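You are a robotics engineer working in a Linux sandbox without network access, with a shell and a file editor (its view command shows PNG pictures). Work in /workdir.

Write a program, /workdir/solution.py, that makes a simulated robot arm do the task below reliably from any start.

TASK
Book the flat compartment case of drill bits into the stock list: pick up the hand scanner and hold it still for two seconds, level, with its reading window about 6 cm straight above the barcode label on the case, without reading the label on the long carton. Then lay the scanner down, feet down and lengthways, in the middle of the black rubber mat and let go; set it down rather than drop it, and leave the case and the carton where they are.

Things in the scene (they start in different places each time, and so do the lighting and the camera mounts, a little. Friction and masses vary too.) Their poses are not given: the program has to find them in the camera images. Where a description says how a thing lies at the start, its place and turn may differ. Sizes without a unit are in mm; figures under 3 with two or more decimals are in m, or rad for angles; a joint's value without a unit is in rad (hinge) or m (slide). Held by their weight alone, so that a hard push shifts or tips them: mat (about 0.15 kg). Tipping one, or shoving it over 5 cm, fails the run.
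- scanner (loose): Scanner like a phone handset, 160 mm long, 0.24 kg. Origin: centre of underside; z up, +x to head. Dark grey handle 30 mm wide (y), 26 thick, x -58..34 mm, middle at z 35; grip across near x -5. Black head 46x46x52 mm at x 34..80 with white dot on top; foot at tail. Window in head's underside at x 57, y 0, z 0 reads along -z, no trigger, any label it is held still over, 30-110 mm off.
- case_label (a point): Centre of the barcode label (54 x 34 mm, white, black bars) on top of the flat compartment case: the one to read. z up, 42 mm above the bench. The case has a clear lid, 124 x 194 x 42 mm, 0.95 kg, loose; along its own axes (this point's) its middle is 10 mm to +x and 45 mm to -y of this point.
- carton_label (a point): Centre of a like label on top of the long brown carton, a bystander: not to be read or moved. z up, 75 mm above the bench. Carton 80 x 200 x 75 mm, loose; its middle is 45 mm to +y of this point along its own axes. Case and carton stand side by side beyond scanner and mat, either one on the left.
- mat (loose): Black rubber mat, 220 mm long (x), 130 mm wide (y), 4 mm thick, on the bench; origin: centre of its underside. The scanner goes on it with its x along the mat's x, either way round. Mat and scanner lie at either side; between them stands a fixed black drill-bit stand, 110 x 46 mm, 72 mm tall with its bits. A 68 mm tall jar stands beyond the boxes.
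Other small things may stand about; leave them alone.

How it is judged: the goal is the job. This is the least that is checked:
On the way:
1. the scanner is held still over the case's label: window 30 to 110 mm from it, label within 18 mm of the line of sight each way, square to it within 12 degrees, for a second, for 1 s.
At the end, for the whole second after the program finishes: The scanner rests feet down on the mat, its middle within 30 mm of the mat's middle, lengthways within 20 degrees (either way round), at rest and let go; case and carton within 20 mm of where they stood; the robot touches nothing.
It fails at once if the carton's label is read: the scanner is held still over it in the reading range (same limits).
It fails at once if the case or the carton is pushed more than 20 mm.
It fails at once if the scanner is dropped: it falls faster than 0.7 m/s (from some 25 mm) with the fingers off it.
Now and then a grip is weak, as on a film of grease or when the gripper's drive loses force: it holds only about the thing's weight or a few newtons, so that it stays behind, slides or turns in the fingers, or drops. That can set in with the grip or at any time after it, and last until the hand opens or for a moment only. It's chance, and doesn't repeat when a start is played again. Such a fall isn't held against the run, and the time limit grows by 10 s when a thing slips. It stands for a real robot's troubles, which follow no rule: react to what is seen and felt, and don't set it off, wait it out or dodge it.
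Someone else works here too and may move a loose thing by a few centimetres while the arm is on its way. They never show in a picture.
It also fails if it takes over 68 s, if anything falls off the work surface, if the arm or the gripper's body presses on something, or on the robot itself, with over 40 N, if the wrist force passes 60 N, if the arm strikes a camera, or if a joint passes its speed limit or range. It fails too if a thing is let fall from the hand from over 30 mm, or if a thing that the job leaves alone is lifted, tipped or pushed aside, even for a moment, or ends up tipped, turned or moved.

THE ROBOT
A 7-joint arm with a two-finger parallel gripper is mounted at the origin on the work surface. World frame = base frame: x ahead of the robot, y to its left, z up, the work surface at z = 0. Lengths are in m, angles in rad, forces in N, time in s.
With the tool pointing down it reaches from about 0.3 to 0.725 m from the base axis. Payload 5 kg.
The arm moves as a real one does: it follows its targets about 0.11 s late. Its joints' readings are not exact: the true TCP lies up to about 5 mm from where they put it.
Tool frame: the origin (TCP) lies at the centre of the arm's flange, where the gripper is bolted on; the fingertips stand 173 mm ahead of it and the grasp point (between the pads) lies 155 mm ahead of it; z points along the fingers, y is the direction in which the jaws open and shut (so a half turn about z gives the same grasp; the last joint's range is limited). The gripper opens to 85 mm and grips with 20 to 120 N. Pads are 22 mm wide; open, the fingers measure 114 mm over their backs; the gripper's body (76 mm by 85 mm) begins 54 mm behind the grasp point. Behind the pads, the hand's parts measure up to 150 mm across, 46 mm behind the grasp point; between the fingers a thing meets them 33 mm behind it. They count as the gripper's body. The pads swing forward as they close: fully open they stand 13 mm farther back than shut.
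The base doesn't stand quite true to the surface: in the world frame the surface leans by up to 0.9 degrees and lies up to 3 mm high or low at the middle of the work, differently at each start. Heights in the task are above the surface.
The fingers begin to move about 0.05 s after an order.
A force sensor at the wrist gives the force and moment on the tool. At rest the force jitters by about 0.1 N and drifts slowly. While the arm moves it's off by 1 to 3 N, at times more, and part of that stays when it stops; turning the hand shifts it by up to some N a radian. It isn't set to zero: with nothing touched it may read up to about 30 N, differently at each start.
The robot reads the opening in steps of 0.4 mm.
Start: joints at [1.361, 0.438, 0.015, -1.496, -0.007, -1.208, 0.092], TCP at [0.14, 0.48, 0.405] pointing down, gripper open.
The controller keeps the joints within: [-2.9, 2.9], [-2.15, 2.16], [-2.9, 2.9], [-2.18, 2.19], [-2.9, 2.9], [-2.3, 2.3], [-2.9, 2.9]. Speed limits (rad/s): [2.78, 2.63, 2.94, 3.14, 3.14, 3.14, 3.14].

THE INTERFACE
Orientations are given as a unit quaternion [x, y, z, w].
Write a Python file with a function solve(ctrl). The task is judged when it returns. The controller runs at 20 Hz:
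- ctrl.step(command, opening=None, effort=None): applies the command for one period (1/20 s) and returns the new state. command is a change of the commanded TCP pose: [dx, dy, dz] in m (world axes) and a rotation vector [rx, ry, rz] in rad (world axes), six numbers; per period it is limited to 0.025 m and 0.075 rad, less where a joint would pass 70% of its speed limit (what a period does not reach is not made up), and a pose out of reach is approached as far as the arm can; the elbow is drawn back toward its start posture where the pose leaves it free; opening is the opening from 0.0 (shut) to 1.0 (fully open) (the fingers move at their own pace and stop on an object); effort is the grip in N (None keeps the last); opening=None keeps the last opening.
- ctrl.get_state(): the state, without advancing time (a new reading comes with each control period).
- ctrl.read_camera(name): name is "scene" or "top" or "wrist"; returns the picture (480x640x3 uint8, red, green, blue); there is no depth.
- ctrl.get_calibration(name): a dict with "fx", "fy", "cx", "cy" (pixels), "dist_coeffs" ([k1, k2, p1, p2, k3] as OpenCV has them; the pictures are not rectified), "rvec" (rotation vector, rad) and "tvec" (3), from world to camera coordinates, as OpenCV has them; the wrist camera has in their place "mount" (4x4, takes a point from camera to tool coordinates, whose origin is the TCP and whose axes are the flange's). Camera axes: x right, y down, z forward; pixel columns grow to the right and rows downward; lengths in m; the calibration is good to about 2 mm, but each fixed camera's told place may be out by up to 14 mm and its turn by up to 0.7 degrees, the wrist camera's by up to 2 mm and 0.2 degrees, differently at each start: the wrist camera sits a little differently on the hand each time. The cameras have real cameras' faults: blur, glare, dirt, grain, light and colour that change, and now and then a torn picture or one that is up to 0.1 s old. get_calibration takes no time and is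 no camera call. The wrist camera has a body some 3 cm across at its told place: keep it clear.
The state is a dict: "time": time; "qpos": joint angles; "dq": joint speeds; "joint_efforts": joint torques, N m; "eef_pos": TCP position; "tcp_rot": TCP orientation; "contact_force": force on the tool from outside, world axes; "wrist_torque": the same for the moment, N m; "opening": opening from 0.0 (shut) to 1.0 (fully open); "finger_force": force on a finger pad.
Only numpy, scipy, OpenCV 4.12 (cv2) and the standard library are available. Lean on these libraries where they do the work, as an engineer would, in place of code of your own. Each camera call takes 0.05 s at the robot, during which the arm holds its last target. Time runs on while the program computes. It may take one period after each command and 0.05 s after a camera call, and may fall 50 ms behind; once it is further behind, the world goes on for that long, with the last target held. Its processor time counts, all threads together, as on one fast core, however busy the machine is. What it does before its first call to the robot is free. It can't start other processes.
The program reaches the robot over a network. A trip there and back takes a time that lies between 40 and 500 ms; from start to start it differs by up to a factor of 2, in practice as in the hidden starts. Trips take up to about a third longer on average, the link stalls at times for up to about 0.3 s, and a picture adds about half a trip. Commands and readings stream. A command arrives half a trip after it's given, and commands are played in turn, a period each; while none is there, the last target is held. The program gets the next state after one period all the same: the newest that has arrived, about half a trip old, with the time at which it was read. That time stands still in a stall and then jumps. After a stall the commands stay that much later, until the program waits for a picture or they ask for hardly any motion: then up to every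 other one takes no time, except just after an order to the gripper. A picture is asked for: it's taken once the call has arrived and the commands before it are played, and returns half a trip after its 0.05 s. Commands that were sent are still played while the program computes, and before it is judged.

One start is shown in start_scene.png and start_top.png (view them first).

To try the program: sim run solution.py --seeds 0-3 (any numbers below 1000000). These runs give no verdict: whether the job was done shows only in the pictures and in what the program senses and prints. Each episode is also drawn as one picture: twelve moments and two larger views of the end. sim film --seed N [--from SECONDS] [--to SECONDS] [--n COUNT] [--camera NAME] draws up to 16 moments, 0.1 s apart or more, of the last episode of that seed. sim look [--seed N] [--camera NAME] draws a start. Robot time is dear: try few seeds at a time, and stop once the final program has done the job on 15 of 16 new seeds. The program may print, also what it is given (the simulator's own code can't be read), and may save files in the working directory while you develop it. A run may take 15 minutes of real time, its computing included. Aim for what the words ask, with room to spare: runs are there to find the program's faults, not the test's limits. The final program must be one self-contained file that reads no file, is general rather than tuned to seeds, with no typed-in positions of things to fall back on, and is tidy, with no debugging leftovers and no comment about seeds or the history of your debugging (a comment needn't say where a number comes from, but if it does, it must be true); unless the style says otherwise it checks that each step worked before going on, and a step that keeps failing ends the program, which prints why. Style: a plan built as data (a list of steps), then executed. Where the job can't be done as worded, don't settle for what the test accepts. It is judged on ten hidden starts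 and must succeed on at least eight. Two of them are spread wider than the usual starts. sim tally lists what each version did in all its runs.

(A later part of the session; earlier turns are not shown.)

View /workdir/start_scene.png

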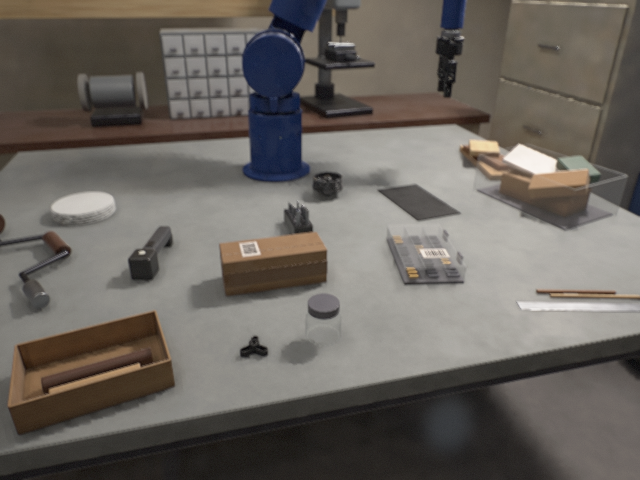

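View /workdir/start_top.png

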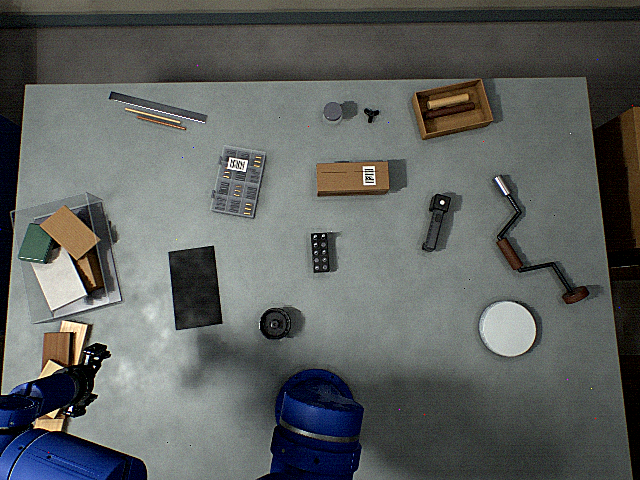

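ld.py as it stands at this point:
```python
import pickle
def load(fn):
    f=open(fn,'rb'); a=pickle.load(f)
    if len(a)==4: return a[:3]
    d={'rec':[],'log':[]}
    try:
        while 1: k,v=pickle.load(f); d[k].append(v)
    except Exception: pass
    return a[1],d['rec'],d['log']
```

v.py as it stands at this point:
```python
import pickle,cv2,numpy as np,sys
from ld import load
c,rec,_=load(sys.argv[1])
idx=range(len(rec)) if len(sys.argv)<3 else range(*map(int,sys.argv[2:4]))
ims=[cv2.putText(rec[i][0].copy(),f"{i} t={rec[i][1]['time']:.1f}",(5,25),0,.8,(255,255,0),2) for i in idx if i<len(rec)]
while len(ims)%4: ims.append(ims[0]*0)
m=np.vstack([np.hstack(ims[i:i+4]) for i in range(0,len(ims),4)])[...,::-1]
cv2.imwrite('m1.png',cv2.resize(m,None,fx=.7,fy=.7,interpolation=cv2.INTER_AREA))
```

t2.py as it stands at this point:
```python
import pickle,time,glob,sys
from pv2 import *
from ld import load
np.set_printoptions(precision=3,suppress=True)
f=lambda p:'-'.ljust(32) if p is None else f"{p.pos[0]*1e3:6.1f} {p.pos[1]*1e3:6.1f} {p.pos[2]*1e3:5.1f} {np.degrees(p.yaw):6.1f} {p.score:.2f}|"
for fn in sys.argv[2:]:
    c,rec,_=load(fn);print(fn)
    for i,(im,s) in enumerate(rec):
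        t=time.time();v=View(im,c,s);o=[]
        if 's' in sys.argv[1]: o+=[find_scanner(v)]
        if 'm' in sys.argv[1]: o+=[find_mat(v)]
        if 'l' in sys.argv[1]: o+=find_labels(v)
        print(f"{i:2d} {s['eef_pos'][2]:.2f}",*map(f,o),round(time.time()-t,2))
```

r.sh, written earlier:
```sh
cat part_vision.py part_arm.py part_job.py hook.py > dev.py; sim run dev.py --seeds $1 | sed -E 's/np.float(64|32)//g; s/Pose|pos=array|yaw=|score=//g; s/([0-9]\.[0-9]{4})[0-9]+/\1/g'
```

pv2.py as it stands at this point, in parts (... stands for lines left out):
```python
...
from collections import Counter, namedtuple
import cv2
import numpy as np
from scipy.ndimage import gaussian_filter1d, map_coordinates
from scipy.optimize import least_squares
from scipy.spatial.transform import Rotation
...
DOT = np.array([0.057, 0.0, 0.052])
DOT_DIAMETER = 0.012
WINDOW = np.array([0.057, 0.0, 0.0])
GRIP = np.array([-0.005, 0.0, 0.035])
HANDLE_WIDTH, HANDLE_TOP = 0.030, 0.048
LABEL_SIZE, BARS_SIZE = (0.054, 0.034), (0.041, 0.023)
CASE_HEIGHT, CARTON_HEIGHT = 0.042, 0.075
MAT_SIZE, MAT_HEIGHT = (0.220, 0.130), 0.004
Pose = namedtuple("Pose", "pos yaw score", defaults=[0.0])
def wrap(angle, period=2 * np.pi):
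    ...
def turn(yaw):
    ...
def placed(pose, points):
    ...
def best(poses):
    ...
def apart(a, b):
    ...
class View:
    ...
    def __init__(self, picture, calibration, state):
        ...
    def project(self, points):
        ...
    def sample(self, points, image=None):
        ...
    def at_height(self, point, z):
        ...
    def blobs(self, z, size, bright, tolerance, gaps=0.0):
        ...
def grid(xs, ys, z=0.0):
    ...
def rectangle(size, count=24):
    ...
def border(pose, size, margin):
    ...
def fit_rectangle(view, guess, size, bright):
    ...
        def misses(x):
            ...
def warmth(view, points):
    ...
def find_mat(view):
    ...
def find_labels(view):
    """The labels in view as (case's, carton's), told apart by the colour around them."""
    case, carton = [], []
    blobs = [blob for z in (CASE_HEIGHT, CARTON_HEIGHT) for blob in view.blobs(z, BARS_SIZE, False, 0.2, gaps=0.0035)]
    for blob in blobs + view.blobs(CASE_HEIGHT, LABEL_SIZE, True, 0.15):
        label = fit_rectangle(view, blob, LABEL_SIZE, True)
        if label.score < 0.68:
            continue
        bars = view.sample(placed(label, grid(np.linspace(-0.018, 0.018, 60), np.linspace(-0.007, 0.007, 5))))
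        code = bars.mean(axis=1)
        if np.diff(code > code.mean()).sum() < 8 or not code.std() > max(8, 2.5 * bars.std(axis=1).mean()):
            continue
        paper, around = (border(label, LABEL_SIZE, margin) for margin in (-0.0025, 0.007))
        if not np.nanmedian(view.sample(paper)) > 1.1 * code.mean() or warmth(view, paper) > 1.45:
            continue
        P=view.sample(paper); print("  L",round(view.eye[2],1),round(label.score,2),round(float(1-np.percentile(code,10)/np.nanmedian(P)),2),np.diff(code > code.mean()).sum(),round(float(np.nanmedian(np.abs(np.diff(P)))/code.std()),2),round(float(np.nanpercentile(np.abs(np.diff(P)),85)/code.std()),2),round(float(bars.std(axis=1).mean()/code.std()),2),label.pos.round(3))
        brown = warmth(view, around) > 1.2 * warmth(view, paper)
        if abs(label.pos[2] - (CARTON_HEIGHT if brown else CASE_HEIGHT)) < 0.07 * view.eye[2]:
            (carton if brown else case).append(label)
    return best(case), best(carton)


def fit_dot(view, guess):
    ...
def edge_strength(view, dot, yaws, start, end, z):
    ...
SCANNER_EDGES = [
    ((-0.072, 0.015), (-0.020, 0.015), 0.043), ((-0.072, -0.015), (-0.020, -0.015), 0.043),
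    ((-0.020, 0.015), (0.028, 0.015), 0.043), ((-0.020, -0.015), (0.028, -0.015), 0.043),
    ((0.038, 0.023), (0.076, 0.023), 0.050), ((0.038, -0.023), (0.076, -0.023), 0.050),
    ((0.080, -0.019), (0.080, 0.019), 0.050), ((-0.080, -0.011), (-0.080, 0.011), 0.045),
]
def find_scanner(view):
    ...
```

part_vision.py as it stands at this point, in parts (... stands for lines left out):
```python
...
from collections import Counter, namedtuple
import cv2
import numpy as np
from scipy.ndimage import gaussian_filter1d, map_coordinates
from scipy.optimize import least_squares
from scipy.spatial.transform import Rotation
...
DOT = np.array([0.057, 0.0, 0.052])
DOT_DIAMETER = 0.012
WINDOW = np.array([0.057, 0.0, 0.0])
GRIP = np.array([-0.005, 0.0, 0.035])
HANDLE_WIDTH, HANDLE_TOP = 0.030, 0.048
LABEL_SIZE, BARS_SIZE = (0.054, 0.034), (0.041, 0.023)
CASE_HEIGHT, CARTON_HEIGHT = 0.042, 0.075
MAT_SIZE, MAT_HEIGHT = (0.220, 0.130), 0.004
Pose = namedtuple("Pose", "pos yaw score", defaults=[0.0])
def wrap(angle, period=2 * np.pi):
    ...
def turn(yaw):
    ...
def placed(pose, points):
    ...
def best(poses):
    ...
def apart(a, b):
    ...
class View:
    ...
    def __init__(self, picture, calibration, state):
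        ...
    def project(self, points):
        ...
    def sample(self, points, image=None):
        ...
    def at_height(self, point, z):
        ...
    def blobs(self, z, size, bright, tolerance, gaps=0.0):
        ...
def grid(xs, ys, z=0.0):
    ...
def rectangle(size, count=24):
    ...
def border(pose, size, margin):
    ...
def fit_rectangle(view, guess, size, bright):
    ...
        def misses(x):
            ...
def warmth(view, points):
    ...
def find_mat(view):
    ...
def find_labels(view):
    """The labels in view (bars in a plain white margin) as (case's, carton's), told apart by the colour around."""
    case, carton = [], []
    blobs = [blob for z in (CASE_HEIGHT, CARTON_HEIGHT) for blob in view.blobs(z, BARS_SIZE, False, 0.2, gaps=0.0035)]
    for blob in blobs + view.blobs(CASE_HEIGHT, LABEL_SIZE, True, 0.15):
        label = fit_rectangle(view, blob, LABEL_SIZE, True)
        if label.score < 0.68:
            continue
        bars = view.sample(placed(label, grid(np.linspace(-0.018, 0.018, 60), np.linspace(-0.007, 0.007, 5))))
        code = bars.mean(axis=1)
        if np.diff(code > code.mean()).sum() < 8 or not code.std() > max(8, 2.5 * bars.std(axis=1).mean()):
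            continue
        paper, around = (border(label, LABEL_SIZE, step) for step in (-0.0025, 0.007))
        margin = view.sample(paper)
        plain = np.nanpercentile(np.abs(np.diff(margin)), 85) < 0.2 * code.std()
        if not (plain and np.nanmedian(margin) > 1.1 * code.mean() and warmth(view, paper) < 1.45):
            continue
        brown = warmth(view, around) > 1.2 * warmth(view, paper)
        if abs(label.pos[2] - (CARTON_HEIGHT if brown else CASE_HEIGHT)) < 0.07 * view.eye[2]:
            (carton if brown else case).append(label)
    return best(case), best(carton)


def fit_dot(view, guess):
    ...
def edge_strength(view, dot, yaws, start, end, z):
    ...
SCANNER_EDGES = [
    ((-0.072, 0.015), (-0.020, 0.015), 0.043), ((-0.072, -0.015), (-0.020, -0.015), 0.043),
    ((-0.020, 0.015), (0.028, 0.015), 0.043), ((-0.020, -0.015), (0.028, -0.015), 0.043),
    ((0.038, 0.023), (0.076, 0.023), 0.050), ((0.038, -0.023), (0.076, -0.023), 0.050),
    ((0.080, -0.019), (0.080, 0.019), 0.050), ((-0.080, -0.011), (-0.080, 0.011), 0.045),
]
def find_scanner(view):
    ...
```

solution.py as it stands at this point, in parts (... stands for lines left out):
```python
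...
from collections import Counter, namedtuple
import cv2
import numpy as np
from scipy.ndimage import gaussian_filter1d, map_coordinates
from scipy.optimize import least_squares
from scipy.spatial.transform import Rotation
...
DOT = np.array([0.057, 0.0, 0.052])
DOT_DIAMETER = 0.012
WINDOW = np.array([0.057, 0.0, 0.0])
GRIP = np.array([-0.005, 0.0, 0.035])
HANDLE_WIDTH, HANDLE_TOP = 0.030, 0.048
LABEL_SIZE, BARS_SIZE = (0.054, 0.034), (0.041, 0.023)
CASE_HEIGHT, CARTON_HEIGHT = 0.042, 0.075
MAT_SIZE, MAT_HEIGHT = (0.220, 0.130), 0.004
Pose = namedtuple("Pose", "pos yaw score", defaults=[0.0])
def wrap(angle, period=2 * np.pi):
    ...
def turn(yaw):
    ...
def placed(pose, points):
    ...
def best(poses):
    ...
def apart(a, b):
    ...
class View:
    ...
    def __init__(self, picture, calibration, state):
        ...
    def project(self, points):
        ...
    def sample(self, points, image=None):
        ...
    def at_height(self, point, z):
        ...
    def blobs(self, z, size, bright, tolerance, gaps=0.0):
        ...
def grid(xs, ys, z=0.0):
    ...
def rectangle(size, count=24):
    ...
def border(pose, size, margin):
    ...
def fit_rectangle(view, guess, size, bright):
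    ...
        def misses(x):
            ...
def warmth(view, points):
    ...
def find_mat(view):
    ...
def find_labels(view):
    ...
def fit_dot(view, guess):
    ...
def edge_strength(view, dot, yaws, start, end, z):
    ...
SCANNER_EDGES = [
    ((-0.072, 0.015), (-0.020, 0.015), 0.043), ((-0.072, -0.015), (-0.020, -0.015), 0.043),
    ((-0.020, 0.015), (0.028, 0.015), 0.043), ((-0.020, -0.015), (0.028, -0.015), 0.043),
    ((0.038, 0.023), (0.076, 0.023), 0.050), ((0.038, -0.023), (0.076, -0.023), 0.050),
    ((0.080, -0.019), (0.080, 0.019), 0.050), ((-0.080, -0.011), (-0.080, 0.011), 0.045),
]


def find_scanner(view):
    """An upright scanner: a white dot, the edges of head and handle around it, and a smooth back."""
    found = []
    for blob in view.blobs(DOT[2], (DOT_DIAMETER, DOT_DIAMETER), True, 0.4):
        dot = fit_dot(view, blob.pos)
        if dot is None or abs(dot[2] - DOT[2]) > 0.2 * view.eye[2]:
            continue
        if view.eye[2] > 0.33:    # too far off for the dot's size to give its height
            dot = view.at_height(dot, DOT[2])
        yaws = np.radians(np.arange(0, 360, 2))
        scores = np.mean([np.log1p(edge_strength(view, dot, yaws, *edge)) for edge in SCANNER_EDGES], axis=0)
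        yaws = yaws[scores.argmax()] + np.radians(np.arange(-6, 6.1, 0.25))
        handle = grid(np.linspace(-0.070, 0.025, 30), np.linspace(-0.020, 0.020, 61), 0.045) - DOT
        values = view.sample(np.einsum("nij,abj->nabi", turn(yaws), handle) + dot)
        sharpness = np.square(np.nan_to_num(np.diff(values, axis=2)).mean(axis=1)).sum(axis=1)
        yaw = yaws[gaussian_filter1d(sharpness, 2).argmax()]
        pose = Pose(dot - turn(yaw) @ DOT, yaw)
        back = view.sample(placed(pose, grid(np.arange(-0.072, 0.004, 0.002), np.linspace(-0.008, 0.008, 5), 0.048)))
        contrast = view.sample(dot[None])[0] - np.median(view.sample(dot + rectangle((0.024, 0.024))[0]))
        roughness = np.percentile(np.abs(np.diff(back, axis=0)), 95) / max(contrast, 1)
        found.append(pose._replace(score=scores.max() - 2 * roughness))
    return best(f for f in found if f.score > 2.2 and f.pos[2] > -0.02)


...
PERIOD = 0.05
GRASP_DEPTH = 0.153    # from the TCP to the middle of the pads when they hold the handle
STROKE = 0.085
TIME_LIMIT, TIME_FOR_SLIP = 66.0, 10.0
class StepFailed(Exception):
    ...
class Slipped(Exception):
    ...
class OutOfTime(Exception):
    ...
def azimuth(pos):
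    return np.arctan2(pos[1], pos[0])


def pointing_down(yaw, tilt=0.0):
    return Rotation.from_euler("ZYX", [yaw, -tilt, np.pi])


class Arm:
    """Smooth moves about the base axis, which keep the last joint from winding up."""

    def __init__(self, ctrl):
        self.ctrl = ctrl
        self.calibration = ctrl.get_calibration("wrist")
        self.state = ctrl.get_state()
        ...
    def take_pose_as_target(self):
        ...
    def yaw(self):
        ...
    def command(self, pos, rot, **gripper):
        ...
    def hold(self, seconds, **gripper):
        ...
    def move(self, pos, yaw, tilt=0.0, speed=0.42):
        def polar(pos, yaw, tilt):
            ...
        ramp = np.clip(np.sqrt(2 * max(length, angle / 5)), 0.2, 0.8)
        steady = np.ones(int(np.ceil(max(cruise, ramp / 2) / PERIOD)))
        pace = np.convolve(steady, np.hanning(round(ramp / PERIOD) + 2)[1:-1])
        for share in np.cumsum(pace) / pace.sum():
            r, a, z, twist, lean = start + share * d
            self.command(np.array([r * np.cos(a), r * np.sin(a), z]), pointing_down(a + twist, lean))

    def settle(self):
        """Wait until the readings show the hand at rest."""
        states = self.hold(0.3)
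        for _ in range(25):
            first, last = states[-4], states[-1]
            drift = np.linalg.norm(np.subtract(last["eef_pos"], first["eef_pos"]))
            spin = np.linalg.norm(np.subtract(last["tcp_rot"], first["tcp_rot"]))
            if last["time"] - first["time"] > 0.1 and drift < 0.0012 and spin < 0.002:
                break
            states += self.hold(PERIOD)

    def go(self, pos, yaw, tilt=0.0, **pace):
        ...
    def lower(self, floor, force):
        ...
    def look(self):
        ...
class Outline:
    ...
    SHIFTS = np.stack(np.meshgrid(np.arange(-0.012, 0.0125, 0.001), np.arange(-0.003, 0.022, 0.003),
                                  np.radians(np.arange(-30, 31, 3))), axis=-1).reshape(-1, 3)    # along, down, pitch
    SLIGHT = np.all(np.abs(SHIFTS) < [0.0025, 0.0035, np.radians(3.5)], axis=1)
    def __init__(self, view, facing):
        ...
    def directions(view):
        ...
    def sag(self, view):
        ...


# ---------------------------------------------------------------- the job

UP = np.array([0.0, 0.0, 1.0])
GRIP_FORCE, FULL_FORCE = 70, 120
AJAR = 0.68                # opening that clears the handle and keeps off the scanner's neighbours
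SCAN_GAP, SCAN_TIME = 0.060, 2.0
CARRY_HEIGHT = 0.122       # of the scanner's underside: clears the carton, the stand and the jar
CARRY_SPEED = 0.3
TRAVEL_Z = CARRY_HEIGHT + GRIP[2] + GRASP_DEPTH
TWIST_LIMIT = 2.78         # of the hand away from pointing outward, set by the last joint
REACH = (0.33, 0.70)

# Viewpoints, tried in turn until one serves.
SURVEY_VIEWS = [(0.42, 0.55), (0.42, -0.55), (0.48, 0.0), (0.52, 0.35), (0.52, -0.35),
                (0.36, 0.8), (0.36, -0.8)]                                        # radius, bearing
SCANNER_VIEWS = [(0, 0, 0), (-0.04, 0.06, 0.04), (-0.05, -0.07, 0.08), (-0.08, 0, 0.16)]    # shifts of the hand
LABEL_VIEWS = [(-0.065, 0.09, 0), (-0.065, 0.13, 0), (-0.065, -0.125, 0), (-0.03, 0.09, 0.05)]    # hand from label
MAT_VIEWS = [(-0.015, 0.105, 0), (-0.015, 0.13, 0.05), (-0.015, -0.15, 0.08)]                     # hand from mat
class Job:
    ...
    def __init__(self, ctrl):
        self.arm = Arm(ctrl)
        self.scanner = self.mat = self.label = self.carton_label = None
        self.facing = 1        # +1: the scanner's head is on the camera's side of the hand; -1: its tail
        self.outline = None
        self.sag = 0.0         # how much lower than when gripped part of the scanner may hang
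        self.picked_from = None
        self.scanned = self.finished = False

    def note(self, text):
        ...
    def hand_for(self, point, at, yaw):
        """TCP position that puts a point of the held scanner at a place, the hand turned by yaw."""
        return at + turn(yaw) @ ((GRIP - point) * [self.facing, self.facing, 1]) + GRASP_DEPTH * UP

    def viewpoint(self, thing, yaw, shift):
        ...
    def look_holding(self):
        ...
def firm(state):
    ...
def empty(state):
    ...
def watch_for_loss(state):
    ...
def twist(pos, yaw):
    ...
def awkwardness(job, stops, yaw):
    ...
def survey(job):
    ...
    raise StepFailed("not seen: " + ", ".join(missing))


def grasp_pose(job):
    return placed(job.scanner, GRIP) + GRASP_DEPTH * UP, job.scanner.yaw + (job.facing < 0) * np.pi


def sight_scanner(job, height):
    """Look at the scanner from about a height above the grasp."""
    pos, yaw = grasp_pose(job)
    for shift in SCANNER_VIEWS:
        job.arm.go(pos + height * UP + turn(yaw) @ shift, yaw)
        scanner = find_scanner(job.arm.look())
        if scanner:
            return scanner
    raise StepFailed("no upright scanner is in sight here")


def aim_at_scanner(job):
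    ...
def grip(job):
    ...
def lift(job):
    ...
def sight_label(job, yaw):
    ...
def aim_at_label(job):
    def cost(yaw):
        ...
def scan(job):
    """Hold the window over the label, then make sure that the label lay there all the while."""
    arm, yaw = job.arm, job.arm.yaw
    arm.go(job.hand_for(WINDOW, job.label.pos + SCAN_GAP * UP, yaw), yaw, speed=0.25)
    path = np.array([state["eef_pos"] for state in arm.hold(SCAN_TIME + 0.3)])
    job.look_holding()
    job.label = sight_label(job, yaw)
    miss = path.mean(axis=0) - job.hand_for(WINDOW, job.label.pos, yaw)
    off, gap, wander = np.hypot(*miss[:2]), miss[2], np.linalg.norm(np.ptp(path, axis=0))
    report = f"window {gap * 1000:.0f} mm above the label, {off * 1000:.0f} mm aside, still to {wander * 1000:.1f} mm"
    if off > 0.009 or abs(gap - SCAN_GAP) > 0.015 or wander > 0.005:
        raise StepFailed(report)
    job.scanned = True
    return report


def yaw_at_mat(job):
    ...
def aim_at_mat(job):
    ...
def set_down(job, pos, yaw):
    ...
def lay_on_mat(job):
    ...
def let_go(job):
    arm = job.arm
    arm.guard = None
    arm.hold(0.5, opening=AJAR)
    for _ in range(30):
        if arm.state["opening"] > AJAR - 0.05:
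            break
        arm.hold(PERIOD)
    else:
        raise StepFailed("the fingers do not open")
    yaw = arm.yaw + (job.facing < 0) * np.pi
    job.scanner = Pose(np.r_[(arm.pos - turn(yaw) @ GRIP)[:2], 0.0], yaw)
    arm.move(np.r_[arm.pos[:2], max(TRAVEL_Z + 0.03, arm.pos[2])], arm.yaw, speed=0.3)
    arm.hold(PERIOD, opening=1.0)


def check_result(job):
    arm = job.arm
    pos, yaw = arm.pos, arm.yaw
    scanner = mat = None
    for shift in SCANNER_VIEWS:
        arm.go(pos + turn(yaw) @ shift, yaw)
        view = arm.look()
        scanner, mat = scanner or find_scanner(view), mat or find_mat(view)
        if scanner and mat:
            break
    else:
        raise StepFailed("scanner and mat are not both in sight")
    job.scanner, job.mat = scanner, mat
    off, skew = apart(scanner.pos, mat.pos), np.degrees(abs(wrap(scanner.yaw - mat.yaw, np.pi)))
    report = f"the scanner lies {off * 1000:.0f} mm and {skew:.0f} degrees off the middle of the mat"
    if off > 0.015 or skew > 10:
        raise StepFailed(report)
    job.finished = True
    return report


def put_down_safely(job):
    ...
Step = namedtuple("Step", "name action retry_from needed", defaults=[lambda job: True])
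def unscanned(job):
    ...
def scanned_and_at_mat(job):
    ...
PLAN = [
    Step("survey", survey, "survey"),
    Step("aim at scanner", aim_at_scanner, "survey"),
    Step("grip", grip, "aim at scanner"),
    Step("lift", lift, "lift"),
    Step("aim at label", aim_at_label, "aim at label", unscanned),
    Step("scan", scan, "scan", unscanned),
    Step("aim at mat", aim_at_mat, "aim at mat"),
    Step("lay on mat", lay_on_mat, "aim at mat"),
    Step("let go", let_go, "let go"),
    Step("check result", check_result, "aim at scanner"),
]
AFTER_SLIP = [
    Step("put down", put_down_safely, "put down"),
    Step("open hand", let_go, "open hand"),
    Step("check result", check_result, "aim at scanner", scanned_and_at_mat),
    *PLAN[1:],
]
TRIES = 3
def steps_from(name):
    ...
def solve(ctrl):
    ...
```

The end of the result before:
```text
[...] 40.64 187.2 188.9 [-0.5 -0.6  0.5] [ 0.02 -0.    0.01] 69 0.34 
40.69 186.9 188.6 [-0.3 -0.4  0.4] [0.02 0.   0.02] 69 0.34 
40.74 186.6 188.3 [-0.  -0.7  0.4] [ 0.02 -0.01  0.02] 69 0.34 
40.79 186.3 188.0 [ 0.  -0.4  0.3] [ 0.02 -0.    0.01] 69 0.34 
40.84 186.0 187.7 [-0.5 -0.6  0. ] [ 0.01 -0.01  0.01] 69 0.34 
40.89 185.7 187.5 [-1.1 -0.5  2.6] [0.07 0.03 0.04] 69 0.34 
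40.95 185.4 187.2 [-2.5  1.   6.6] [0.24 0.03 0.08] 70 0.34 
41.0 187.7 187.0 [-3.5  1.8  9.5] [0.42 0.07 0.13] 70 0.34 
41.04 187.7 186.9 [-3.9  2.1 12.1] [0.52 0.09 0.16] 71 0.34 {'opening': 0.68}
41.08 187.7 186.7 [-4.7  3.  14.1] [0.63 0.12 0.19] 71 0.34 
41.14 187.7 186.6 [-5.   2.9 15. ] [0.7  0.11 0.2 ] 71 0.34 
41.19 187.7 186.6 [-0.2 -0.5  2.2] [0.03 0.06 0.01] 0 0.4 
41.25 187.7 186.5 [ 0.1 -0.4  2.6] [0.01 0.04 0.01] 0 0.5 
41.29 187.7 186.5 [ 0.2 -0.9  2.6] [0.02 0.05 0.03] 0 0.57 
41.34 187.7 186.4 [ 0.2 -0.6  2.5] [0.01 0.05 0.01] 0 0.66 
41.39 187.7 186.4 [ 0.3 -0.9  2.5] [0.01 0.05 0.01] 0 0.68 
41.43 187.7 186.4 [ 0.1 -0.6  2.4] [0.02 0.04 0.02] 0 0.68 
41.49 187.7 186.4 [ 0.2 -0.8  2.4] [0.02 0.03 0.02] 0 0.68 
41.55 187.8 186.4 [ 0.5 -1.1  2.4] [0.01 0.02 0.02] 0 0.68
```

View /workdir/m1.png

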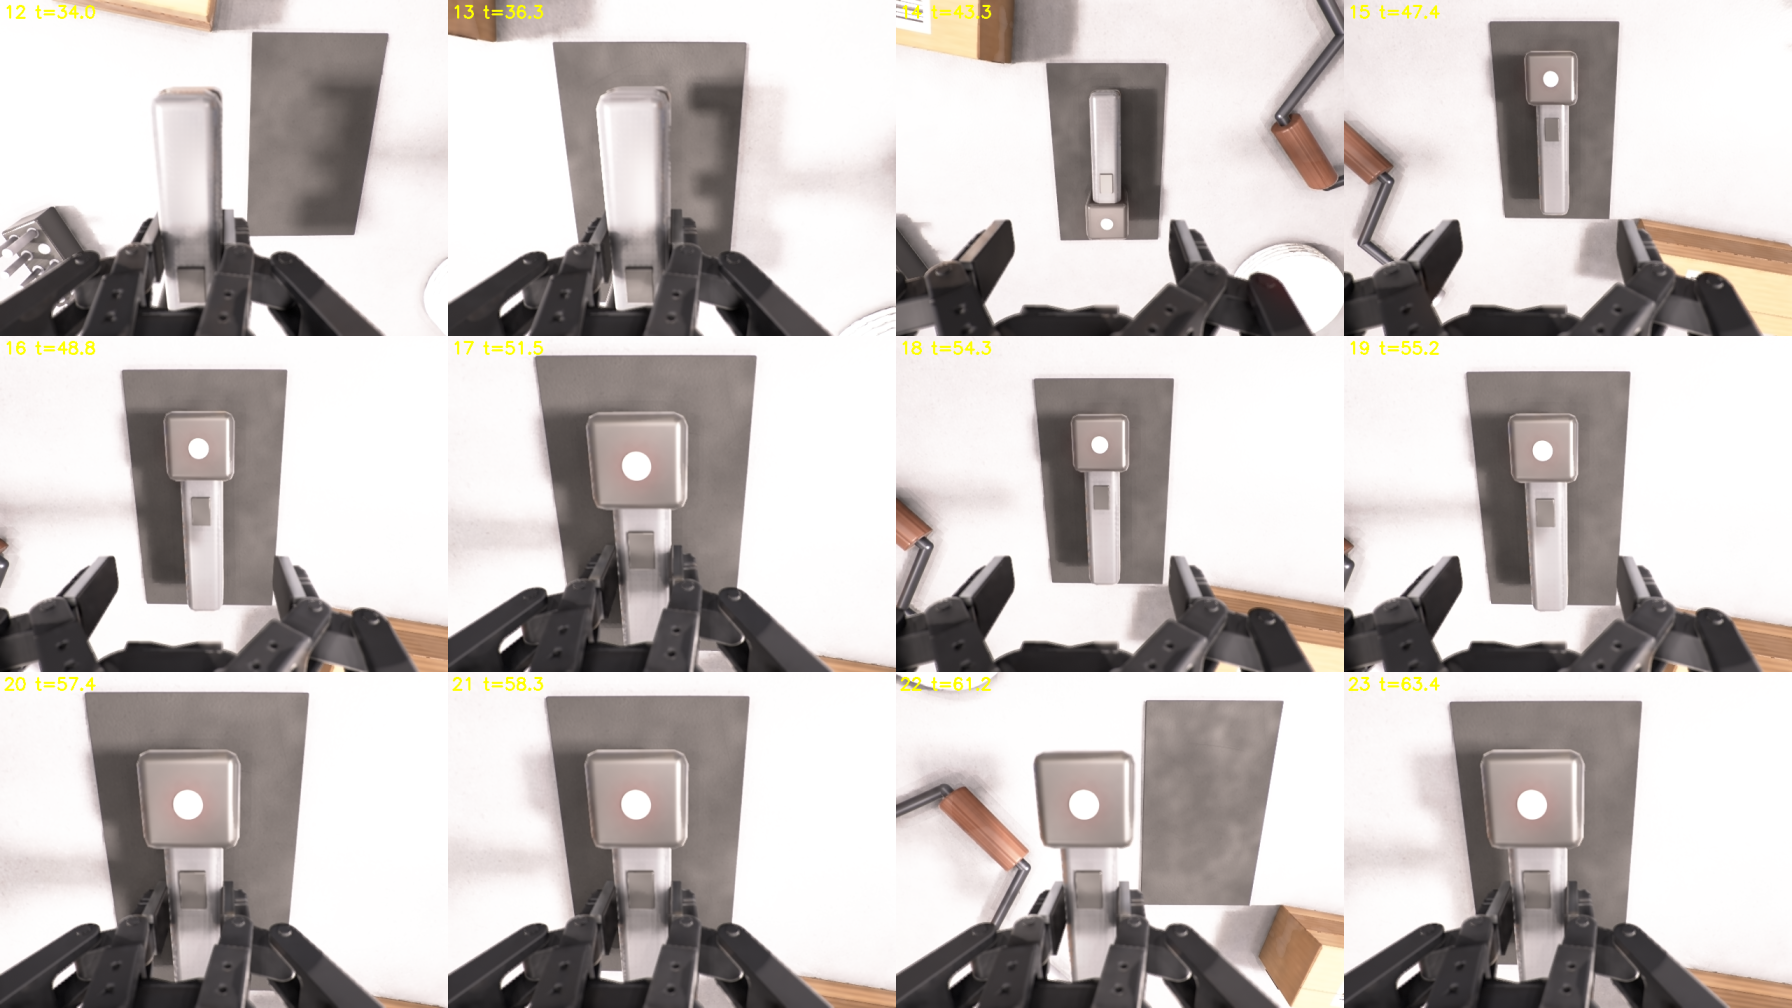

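```bash
cd /workdir; python3 - <<'E'
from ld import load
import numpy as np
np.set_printoptions(precision=1,suppress=True,linewidth=200)
c,r,log=load('data/r220652358.pkl');P=np.array(log[0][2]['eef_pos'])
for i,(cm,k,s) in enumerate(log):
    P=P+cm[:3]
    if 48.7<s['time']<52 and (i%2==0 or k): print(round(s['time'],2),P*1e3,(s['eef_pos']-P)*1e3,s['contact_force'],round(s['finger_force']),k or '')
    if np.abs(s['contact_force']).max()>25: print('F',s['time'],s['contact_force'])
E
```

```text
48.96 [ 446.7 -334.8  262.5] [0.2 0.2 0.6] [-0.4 -2.3  2. ] 0 {'opening': 0.68}
49.06 [ 446.7 -334.7  261.7] [0.2 0.1 1.4] [-0.2 -2.1  1.8] 0 
49.16 [ 446.2 -334.6  253.6] [ 0.5 -0.4  9.3] [-1.  -2.6  2.4] 0 
49.23 [ 445.6 -334.3  242.6] [ 1.2 -0.5 19.1] [-0.6 -3.   2.2] 0 
49.23 [ 445.4 -334.2  238.8] [ 1.4 -0.6 22.8] [-0.6 -3.   2.2] 0 
49.23 [ 445.4 -334.2  237.2] [ 1.4 -0.6 24.5] [-0.6 -3.   2.2] 0 
49.56 [ 445.4 -334.2  231. ] [ 0.5  0.3 18.4] [-0.6 -1.9  2.4] 0 
49.66 [ 445.4 -334.2  223.2] [ 1.1 -0.6 22.9] [-0.1 -2.6  3.1] 0 
49.77 [ 445.4 -334.2  215.4] [-0.2 -0.1 24.4] [-0.3 -1.9  2. ] 0 
49.86 [ 445.4 -334.2  208. ] [-0.   0.2 28.9] [-0.5 -2.2  1.8] 0 
49.96 [ 445.4 -334.2  204.1] [ 0.6 -0.1 28.4] [ 0.5 -1.4  2. ] 0 
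50.07 [ 445.4 -334.2  203.8] [ 0.2 -0.1 20.3] [-1.1 -3.5  2.4] 0 
50.16 [ 445.4 -334.2  203.8] [-0.1  0.1 12.1] [-0.5 -1.1  2.8] 0 
50.26 [ 445.4 -334.2  203.8] [-0.2  0.3  4.2] [-0.8 -2.3  2.1] 0 
50.36 [ 445.4 -334.2  203.8] [-0.4  0.5 -0.4] [ 0.  -2.1  1.1] 0 
50.46 [ 445.4 -334.2  203.8] [-0.3  0.3 -1.1] [ 0.1 -3.   2.3] 0 
50.56 [ 445.4 -334.2  203.8] [-0.3  0.2 -1.5] [-0.3 -2.1  2.5] 0 {'opening': 0.0, 'effort': 70}
50.66 [ 445.4 -334.2  203.8] [-0.5  0.4 -2.1] [-0.3 -2.1  2.6] 0 
50.76 [ 445.4 -334.2  203.8] [-0.5  0.5 -2.6] [-0.5 -2.   2.1] 0 
50.87 [ 445.4 -334.2  203.8] [-0.4  0.4 -1.8] [-0.5 -1.7  1.6] 0 
50.96 [ 445.4 -334.2  203.8] [-0.1  0.2 -0.6] [-0.6 -1.7  2.2] 0 
51.06 [ 445.4 -334.2  203.8] [0.  0.  0.3] [-1.  -5.2  6.4] 3 
51.54 [ 445.4 -334.2  203.8] [0.1 0.1 0.4] [-0.3 -3.   2.1] 22 {'opening': 0.68}
51.65 [ 445.4 -334.2  203.8] [0.1 0.2 0.4] [-0.2 -1.7  2.2] 0 
51.73 [ 445.4 -334.2  203.8] [-0.   0.1  0.4] [-0.4 -1.6  2.4] 0 
51.84 [ 445.4 -334.2  203.8] [0.1 0.3 0.4] [-0.  -2.1  2.5] 0 
51.94 [ 445.4 -334.2  203.8] [0.1 0.4 0.4] [-0.4 -1.6  2.3] 0 
F 57.0417 [-1.2  2.4 25.8]
F 64.05 [-0.   3.2 76.7]
F 65.4 [-3.6 -1.6 31.9]
F 65.45 [-3.5 -1.3 45.5]
F 65.5 [-3.2 -1.1 46.3]
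F 65.5583 [-3.4 -1.2 46. ]
```

```bash
cd /workdir; python3 - <<'E'
def rep(s,a,b):
    assert a in s,a
    return s.replace(a,b)
s=open('part_vision.py').read()
s=rep(s,'''def find_scanner(view):
    """An upright scanner: a white dot, the edges of head and handle around it, and a smooth back."""
''','''def find_scanner(view):
    """An upright scanner: a white dot, the edges of head and handle around it, and a smooth back.

    Its height is rough, as the dot blooms in bright light; the line of sight to the dot is exact.
    """
''')
s+='''

def scanner_at_height(view, scanner, z):
    """The scanner seen in a view, slid along the line of sight to its dot until it stands at height z."""
    dot = view.at_height(placed(scanner, DOT), z + DOT[2])
    return scanner._replace(pos=dot - turn(scanner.yaw) @ DOT)


def triangulate(first, second):
    """The scanner from two sightings (view, pose), or None if they disagree, as when it was moved."""
    (eye_a, ray_a), (eye_b, ray_b) = ((view.eye, placed(pose, DOT) - view.eye) for view, pose in (first, second))
    a, b = np.linalg.lstsq(np.column_stack([ray_a, -ray_b]), eye_b - eye_a, rcond=None)[0]
    dot = eye_b + b * ray_b
    if np.linalg.norm(eye_a + a * ray_a - dot) > 0.003 or not 0.95 < b < 1.15:
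        return None
    return scanner_at_height(*second, dot[2] - DOT[2])
'''
open('part_vision.py','w').write(s)

s=open('part_arm.py').read()
a=s.index("    def settle"); b=s.index("    def lower")
s=s[:a]+'''    def wait_for(self, condition, seconds):
        """Hold until a condition on the readings so far is met. True if it was, in time."""
        states = []
        for _ in range(round(seconds / PERIOD)):
            states += self.hold(PERIOD)
            if condition(states):
                return True
        return False

    def arrived(self):
        twist = (Rotation.from_quat(self.state["tcp_rot"]) * self.rot.inv()).magnitude()
        return np.linalg.norm(self.state["eef_pos"] - self.pos) < 0.004 and twist < 0.025

    def settle(self):
        """Wait until the hand is at rest at its target. True if it came to that."""
        self.hold(0.15)
        return self.wait_for(lambda states: self.arrived() and wander(states, 0.13) < 0.0012, 2.0)

    def go(self, pos, yaw, tilt=0.0, **pace):
        """Move, come to rest and check that the hand got there."""
        for _ in range(2):
            self.move(pos, yaw, tilt, **pace)
            if self.settle() or self.arrived():
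                return
            self.take_pose_as_target()    # the controller has cut the move short
        raise StepFailed(f"the hand does not get to {np.round(pos, 3)}")

'''+s[b:]
s=rep(s,'''class Arm:''','''def wander(states, seconds):
    """How far the TCP has ranged over the last seconds; infinite if the readings don't go back so far."""
    since = np.searchsorted([s["time"] for s in states], states[-1]["time"] - seconds, side="right") - 1
    return np.linalg.norm(np.ptp([s["eef_pos"] for s in states[since:]], axis=0)) if since >= 0 else np.inf


class Arm:''')
open('part_arm.py','w').write(s)

s=open('part_job.py').read()
a=s.index("def sight_scanner"); b=s.index("def lift")
s=s[:a]+'''def sight_scanner(job, offset):
    """Look at the scanner with the hand offset from the grasp. Returns the view and the pose in it."""
    pos, yaw = grasp_pose(job)
    for shift in SCANNER_VIEWS:
        job.arm.go(pos + turn(yaw) @ np.add(offset, shift), yaw)
        view = job.arm.look()
        scanner = find_scanner(view)
        if scanner:
            job.scanner = scanner
            return view, scanner
    raise StepFailed("no upright scanner is in sight here")


def choose_facing(job, margin):
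    """Head toward the camera if the last joint allows; a margin keeps a choice already made."""
    turned = abs(twist(placed(job.scanner, GRIP), job.scanner.yaw))
    job.facing = 1 if turned < TWIST_LIMIT + margin * job.facing else -1


def aim_at_scanner(job):
    """Fix the scanner's place from two pictures, one from the side and one from close above."""
    for _ in range(3):
        choose_facing(job, margin=0.0)
        aside = sight_scanner(job, (-0.035 + 0.025 * job.facing, -0.08, 0.12))
        choose_facing(job, margin=0.04)
        above = sight_scanner(job, (0, 0, HOVER))
        scanner = triangulate(aside, above)
        if scanner:
            job.scanner = scanner
            return f"scanner at {scanner.pos.round(3)}"
    raise StepFailed("the pictures of the scanner do not agree")


def grip(job):
    arm = job.arm
    pos, yaw = grasp_pose(job)
    arm.hold(PERIOD, opening=AJAR)
    arm.move(pos + 0.8 * HOVER * UP, yaw, speed=0.15)
    arm.go(pos, yaw, speed=0.08)
    arm.hold(0.3, opening=0.0, effort=GRIP_FORCE)
    arm.wait_for(lambda states: len(states) > 2 and all(map(firm, states[-3:])), 1.5)
    view = arm.look()
    width = arm.state["opening"] * STROKE
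    report = f"fingers {width * 1000:.0f} mm apart, {arm.state['finger_force']:.0f} N"
    if abs(width - HANDLE_WIDTH) > 0.004 or not firm(arm.state):
        let_go(job)
        raise StepFailed("no proper hold: " + report)
    job.picked_from, job.outline, job.sag = (pos, yaw), Outline(view, job.facing), 0.0
    job.depth = GRASP_DEPTH + view.tcp[2] - pos[2]
    arm.guard = watch_for_loss
    return report


'''+s[b:]
s=rep(s,"SCAN_GAP, SCAN_TIME = 0.060, 2.0\n","HOVER = 0.055              # above the grasp, where the fingertips just clear everything\nSCAN_GAP, SCAN_TIME = 0.060, 2.0\n")
s=rep(s,"[self.facing, self.facing, 1]) + GRASP_DEPTH * UP","[self.facing, self.facing, 1]) + self.depth * UP")
s=rep(s,"        self.outline = None\n","        self.depth = GRASP_DEPTH    # of the handle's middle below the TCP, as gripped\n        self.outline = None\n")
a=s.index("    arm.go(job.hand_for(WINDOW, job.label.pos + SCAN"); b=s.index("    job.scanned = True")
s=s[:a]+'''    arm.go(job.hand_for(WINDOW, job.label.pos + SCAN_GAP * UP, yaw), yaw, speed=0.15)
    still = arm.wait_for(lambda states: wander(states, SCAN_TIME + 0.2) < 0.004, 3 * SCAN_TIME)
    held_at = job.look_holding().tcp
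    if not still:
        raise StepFailed("the hand does not keep still")
    job.label = sight_label(job, yaw)
    miss = held_at - job.hand_for(WINDOW, job.label.pos, yaw)
    off, gap = np.hypot(*miss[:2]), miss[2]
    report = f"held still with the window {gap * 1000:.0f} mm above the label, {off * 1000:.0f} mm aside"
    if off > 0.009 or abs(gap - SCAN_GAP) > 0.015:
        raise StepFailed(report)
'''+s[b:]
a=s.index("    for _ in range(30):\n        if arm.state[\"opening\"]"); b=s.index("        raise StepFailed(\"the fingers do not open")
s=s[:a]+'''    if not arm.wait_for(lambda states: states[-1]["opening"] > AJAR - 0.05, 2.0):
'''+s[b:]
s=rep(s,"arm.hold(0.5, opening=AJAR)","arm.hold(0.3, opening=AJAR)")
s=rep(s,'''    scanner = mat = None
    for shift in SCANNER_VIEWS:
        arm.go(pos + turn(yaw) @ shift, yaw)
        view = arm.look()
        scanner, mat = scanner or find_scanner(view), mat or find_mat(view)
        if scanner and mat:
            break
    else:
        raise StepFailed("scanner and mat are not both in sight")
    job.scanner, job.mat = scanner, mat
''','''    scanner = mat = None
    for shift in SCANNER_VIEWS:
        arm.go(pos + turn(yaw) @ shift, yaw)
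        view = arm.look()
        mat, seen = mat or find_mat(view), find_scanner(view)
        scanner = scanner_at_height(view, seen, job.mat.pos[2]) if seen else scanner
        if scanner and mat:
            break
    else:
        raise StepFailed("scanner and mat are not both in sight")
    job.scanner, job.mat = scanner, mat
''')
open('part_job.py','w').write(s)
E
cat part_vision.py part_arm.py part_hand.py part_job.py > solution.py; bash r.sh 23-24;  bash r.sh 28-33
```

```text
seed 23: ran (34.0 s, 1.95 s of it while the program computed)
  peaks (forces smoothed over 0.04 s; joint_speed as a share of its limit): {'wrist_N': 22.08, 'joint_speed': 0.29}; upsets: ['scanner was moved 27 mm at 7.7 s']
  printed:
    data/r220866865.pkl
      5.9 s  survey: scanner at [ 0.47  -0.154], mat at [0.465 0.268], label at [ 0.662 -0.072], carton_label at [0.67  0.152]
     10.3 s  aim at scanner: scanner at [ 0.489 -0.13   0.006]
     12.5 s  grip: fingers 29 mm apart, 70 N
     14.5 s  lift: done
     16.4 s  aim at label: label at [ 0.669 -0.069  0.049]
     21.7 s  scan: held still with the window 60 mm above the label, 1 mm aside
     24.6 s  aim at mat: mat at [0.466 0.27  0.003]
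     30.4 s  lay on mat: touch felt at +6 mm from the expected height
     31.8 s  let go: done
     32.5 s  check result: the scanner lies 2 mm and 0 degrees off the middle of the mat
seed 24: ran (39.38 s, 2.06 s of it while the program computed)
  peaks (forces smoothed over 0.04 s; joint_speed as a share of its limit): {'wrist_N': 12.95, 'joint_speed': 0.39}; upsets: ['scanner was moved 35 mm at 10.0 s']
  printed:
    data/r220866865.pkl
      8.3 s  survey: scanner at [0.391 0.356], mat at [ 0.444 -0.334], label at [0.614 0.288], carton_label at [ 0.628 -0.217]
     12.7 s  aim at scanner: scanner at [0.36  0.341 0.002]
     15.0 s  grip: fingers 29 mm apart, 69 N
     16.8 s  lift: done
     19.1 s  aim at label: label at [0.616 0.289 0.047]
     25.5 s  scan: held still with the window 60 mm above the label, 1 mm aside
     28.6 s  aim at mat: mat at [ 0.443 -0.334 -0.005]
     35.7 s  lay on mat: touch felt at +3 mm from the expected height
     37.1 s  let go: done
     37.9 s  check result: the scanner lies 1 mm and 0 degrees off the middle of the mat
seed 23 drawn, picture: /workdir/pics/film_35_23.png
seed 24 drawn, picture: /workdir/pics/film_35_24.png
2 run
seed 28: ran (47.24 s, 2.66 s of it while the program computed)
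  peaks (forces smoothed over 0.04 s; joint_speed as a share of its limit): {'wrist_N': 31.63, 'joint_speed': 0.29}
  printed:
    data/r220912042.pkl
      6.0 s  survey: scanner at [ 0.511 -0.1  ], mat at [0.409 0.246], label at [0.614 0.131], carton_label at [ 0.652 -0.241]
     11.7 s  aim at scanner: scanner at [ 0.509 -0.097 -0.003]
     14.0 s  grip: fingers 29 mm apart, 28 N
     16.0 s  lift: done
     23.9 s  aim at label: label at [0.614 0.132 0.043]
     33.4 s  scan: held still with the window 59 mm above the label, 0 mm aside
     36.4 s  aim at mat: mat at [0.409 0.245 0.002]
     43.5 s  lay on mat: touch felt at -0 mm from the expected height
     44.9 s  let go: done
     45.8 s  check result: the scanner lies 1 mm and 0 degrees off the middle of the mat
seed 29: ran (39.39 s, 2.73 s of it while the program computed)
  peaks (forces smoothed over 0.04 s; joint_speed as a share of its limit): {'wrist_N': 13.71, 'joint_speed': 0.45}
  printed:
    data/r220912196.pkl
      6.2 s  survey: scanner at [ 0.313 -0.276], mat at [0.414 0.135], label at [ 0.596 -0.101], carton_label at [0.673 0.164]
     12.6 s  aim at scanner: scanner at [ 0.317 -0.274  0.008]
     14.9 s  grip: fingers 29 mm apart, 69 N
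     16.8 s  lift: done
     20.4 s  aim at label: label at [ 0.597 -0.104  0.046]
     26.5 s  scan: held still with the window 60 mm above the label, 0 mm aside
     29.3 s  aim at mat: mat at [0.413 0.136 0.002]
     35.5 s  lay on mat: touch felt at +5 mm from the expected height
     37.0 s  let go: done
     37.9 s  check result: the scanner lies 1 mm and 0 degrees off the middle of the mat
seed 30: ran (40.41 s, 2.08 s of it while the program computed)
  peaks (forces smoothed over 0.04 s; joint_speed as a share of its limit): {'wrist_N': 16.19, 'joint_speed': 0.42}
  printed:
    data/r220912131.pkl
      6.0 s  survey: scanner at [ 0.342 -0.334], mat at [0.512 0.317], label at [0.668 0.153], carton_label at [ 0.669 -0.239]
     10.8 s  aim at scanner: scanner at [ 0.34  -0.335  0.   ]
     13.0 s  grip: fingers 29 mm apart, 69 N
     14.9 s  lift: done
     18.1 s  aim at label: label at [0.671 0.152 0.04 ]
     24.7 s  scan: held still with the window 61 mm above the label, 1 mm aside
     28.5 s  aim at mat: mat at [0.512 0.319 0.003]
     36.5 s  lay on mat: touch felt at -1 mm from the expected height
     38.0 s  let go: done
     38.9 s  check result: the scanner lies 3 mm and 0 degrees off the middle of the mat
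seed 31: ran (38.07 s, 1.54 s of it while the program computed)
  peaks (forces smoothed over 0.04 s; joint_speed as a share of its limit): {'wrist_N': 13.87, 'joint_speed': 0.46}; upsets: ['scanner was moved 18 mm at 8.2 s']
  printed:
    data/r220912040.pkl
      5.8 s  survey: scanner at [0.457 0.285], mat at [ 0.378 -0.406], label at [ 0.614 -0.14 ], carton_label at [0.673 0.107]
     11.3 s  aim at scanner: scanner at [0.454 0.306 0.   ]
     13.8 s  grip: fingers 29 mm apart, 36 N
     15.6 s  lift: done
     18.9 s  aim at label: label at [ 0.612 -0.135  0.041]
     24.3 s  scan: held still with the window 60 mm above the label, 0 mm aside
     27.1 s  aim at mat: mat at [ 0.381 -0.406 -0.001]
     34.2 s  lay on mat: touch felt at +1 mm from the expected height
     35.7 s  let go: done
     36.6 s  check result: the scanner lies 4 mm and 0 degrees off the middle of the mat
seed 32: ran (35.55 s, 1.4 s of it while the program computed)
  peaks (forces smoothed over 0.04 s; joint_speed as a share of its limit): {'wrist_N': 27.46, 'joint_speed': 0.29}
  printed:
    data/r220962077.pkl
      5.8 s  survey: scanner at [0.374 0.324], mat at [ 0.495 -0.243], label at [0.63  0.216], carton_label at [ 0.683 -0.185]
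     11.2 s  aim at scanner: scanner at [0.376 0.323 0.004]
     13.4 s  grip: fingers 29 mm apart, 69 N
     15.2 s  lift: done
     17.0 s  aim at label: label at [0.629 0.217 0.042]
     22.4 s  scan: held still with the window 60 mm above the label, 1 mm aside
     25.5 s  aim at mat: mat at [ 0.494 -0.245  0.003]
     31.8 s  lay on mat: touch felt at +7 mm from the expected height
     33.3 s  let go: done
     34.1 s  check result: the scanner lies 1 mm and 0 degrees off the middle of the mat
seed 33: ran (36.63 s, 1.56 s of it while the program computed)
  peaks (forces smoothed over 0.04 s; joint_speed as a share of its limit): {'wrist_N': 12.2, 'joint_speed': 0.29}; upsets: ['scanner was moved 18 mm at 8.7 s']
  printed:
    data/r220962990.pkl
      6.0 s  survey: scanner at [0.48 0.31], mat at [ 0.445 -0.162], label at [0.605 0.205], carton_label at [ 0.708 -0.238]
     11.3 s  aim at scanner: scanner at [ 0.497  0.315 -0.005]
     13.6 s  grip: fingers 29 mm apart, 69 N
     15.6 s  lift: done
     17.1 s  aim at label: label at [0.604 0.206 0.036]
     22.6 s  scan: held still with the window 62 mm above the label, 0 mm aside
     25.2 s  aim at mat: mat at [ 0.445 -0.162  0.002]
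     32.6 s  lay on mat: touch felt at +2 mm from the expected height
     34.2 s  let go: done
     35.1 s  check result: the scanner lies 2 mm and 0 degrees off the middle of the mat
seed 28 drawn, picture: /workdir/pics/film_41_28.png
seed 29 drawn, picture: /workdir/pics/film_41_29.png
seed 30 drawn, picture: /workdir/pics/film_41_30.png
seed 31 drawn, picture: /workdir/pics/film_41_31.png
seed 32 drawn, picture: /workdir/pics/film_41_32.png
seed 33 drawn, picture: /workdir/pics/film_41_33.png
6 run
```

```bash
cd /workdir; python3 v.py data/r220912042.pkl 2 14; sed 's/^        if label.score < 0.68/        if apart(label.pos,np.array([.614,.132]))<.02: print("  L",blob.pos.round(3),label.pos.round(3),round(label.yaw,2),round(label.score,2))\n&/; s/^        if not (plain/        print("     P",np.nanpercentile(np.abs(np.diff(margin)), 85)\/code.std(),np.nanmedian(margin)\/code.mean(),warmth(view, paper))\n&/' part_vision.py > pv2.py;  python3 t2.py l data/r220912042.pkl
```

View /workdir/m1.png

```text
data/r220912042.pkl
  L [0.613 0.132 0.042] [0.614 0.131 0.042] 3.06 1.0
     P 0.08862981 1.3480532 1.1149644
  L [0.603 0.138 0.075] [0.614 0.131 0.042] 3.06 1.0
     P 0.08841557 1.3480939 1.1150224
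  L [0.614 0.131 0.042] [0.614 0.131 0.041] 3.06 1.0
     P 0.089876056 1.3479136 1.1151993
 0 0.64  614.1  131.3  41.8  175.1 1.00| -                                0.27
  L [0.612 0.132 0.042] [0.613 0.131 0.043] 3.07 1.0
     P 0.12919943 1.3434002 1.1068094
  L [0.602 0.109 0.075] [0.613 0.131 0.043] 3.06 1.0
     P 0.1273368 1.3436106 1.1069779
  L [0.613 0.131 0.042] [0.613 0.13  0.043] 3.06 1.0
     P 0.12768322 1.3434873 1.1066684
     P 0.09074964 1.3896656 1.154433
 1 0.64  613.1  130.6  43.1  175.7 1.00|  652.2 -241.5  71.2  152.6 1.00| 0.33
 2 0.31 -                                -                                0.17
 3 0.35 -                                -                                0.12
 4 0.24 -                                -                                0.08
 5 0.18 -                                -                                0.09
 6 0.20 -                                -                                0.09
  L [0.612 0.132 0.042] [0.613 0.133 0.044] 3.06 1.0
     P 0.08321054 1.0981259 1.0314288
  L [0.612 0.143 0.075] [0.613 0.133 0.044] 3.06 1.0
     P 0.080015644 1.0978673 1.0312564
  L [0.614 0.132 0.042] [0.613 0.133 0.044] 3.06 1.0
     P 0.083619 1.0980872 1.0314064
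 7 0.31 -                                -                                0.18
  L [0.613 0.13  0.042] [0.614 0.131 0.044] 3.05 1.0
     P 0.07767445 1.0942718 1.0333476
  L [0.611 0.146 0.075] [0.61  0.14  0.065] 3.05 0.69
     P 0.21328887 1.0388463 1.0335202
  L [0.614 0.13  0.042] [0.614 0.131 0.044] 3.05 1.0
     P 0.07801903 1.0941494 1.033347
 8 0.31 -                                -                                0.17
  L [0.614 0.132 0.042] [0.614 0.131 0.044] 3.06 1.0
     P 0.09548253 1.0943501 1.0245974
 9 0.31 -                                -                                0.12
  L [0.612 0.132 0.042] [0.614 0.132 0.043] 3.06 1.0
     P 0.07797436 1.2568512 1.0816104
     P 0.48541132 1.1808292 1.0596299
  L [0.616 0.142 0.075] [0.614 0.142 0.071] 3.05 0.6
  L [0.614 0.132 0.042] [0.614 0.132 0.043] 3.06 1.0
     P 0.077739224 1.2566909 1.0817688
10 0.36  613.8  132.0  42.9  175.1 1.00| -                                0.35
11 0.29 -                                -                                0.23
  L [0.613 0.131 0.042] [0.614 0.132 0.044] 3.05 1.0
     P 0.08529011 1.0878494 1.0333631
  L [0.613 0.142 0.075] [0.611 0.141 0.067] 3.05 0.69
     P 0.23769078 0.99557626 1.0292478
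  L [0.614 0.131 0.042] [0.614 0.132 0.044] 3.05 1.0
     P 0.08588988 1.087724 1.0333617
12 0.31 -                                -                                0.18
  L [0.612 0.131 0.042] [0.613 0.132 0.044] 3.05 1.0
     P 0.08046412 1.0752578 1.0249941
  L [0.611 0.147 0.075] [0.609 0.147 0.07 ] 3.05 0.8
     P 0.30604628 0.9469489 1.0245019
  L [0.614 0.131 0.042] [0.613 0.132 0.044] 3.05 1.0
     P 0.08005999 1.0752228 1.0250158
13 0.31 -                                -                                0.16
  L [0.619 0.114 0.075] [0.616 0.121 0.066] 3.06 0.61
  L [0.614 0.133 0.042] [0.614 0.132 0.044] 3.06 1.0
     P 0.099993676 1.1002198 1.0246072
14 0.31  613.5  131.7  43.6  175.4 1.00| -                                0.15
15 0.31 -                                -                                0.15
16 0.24 -                                -                                0.15
17 0.34 -                                -                                0.11
```

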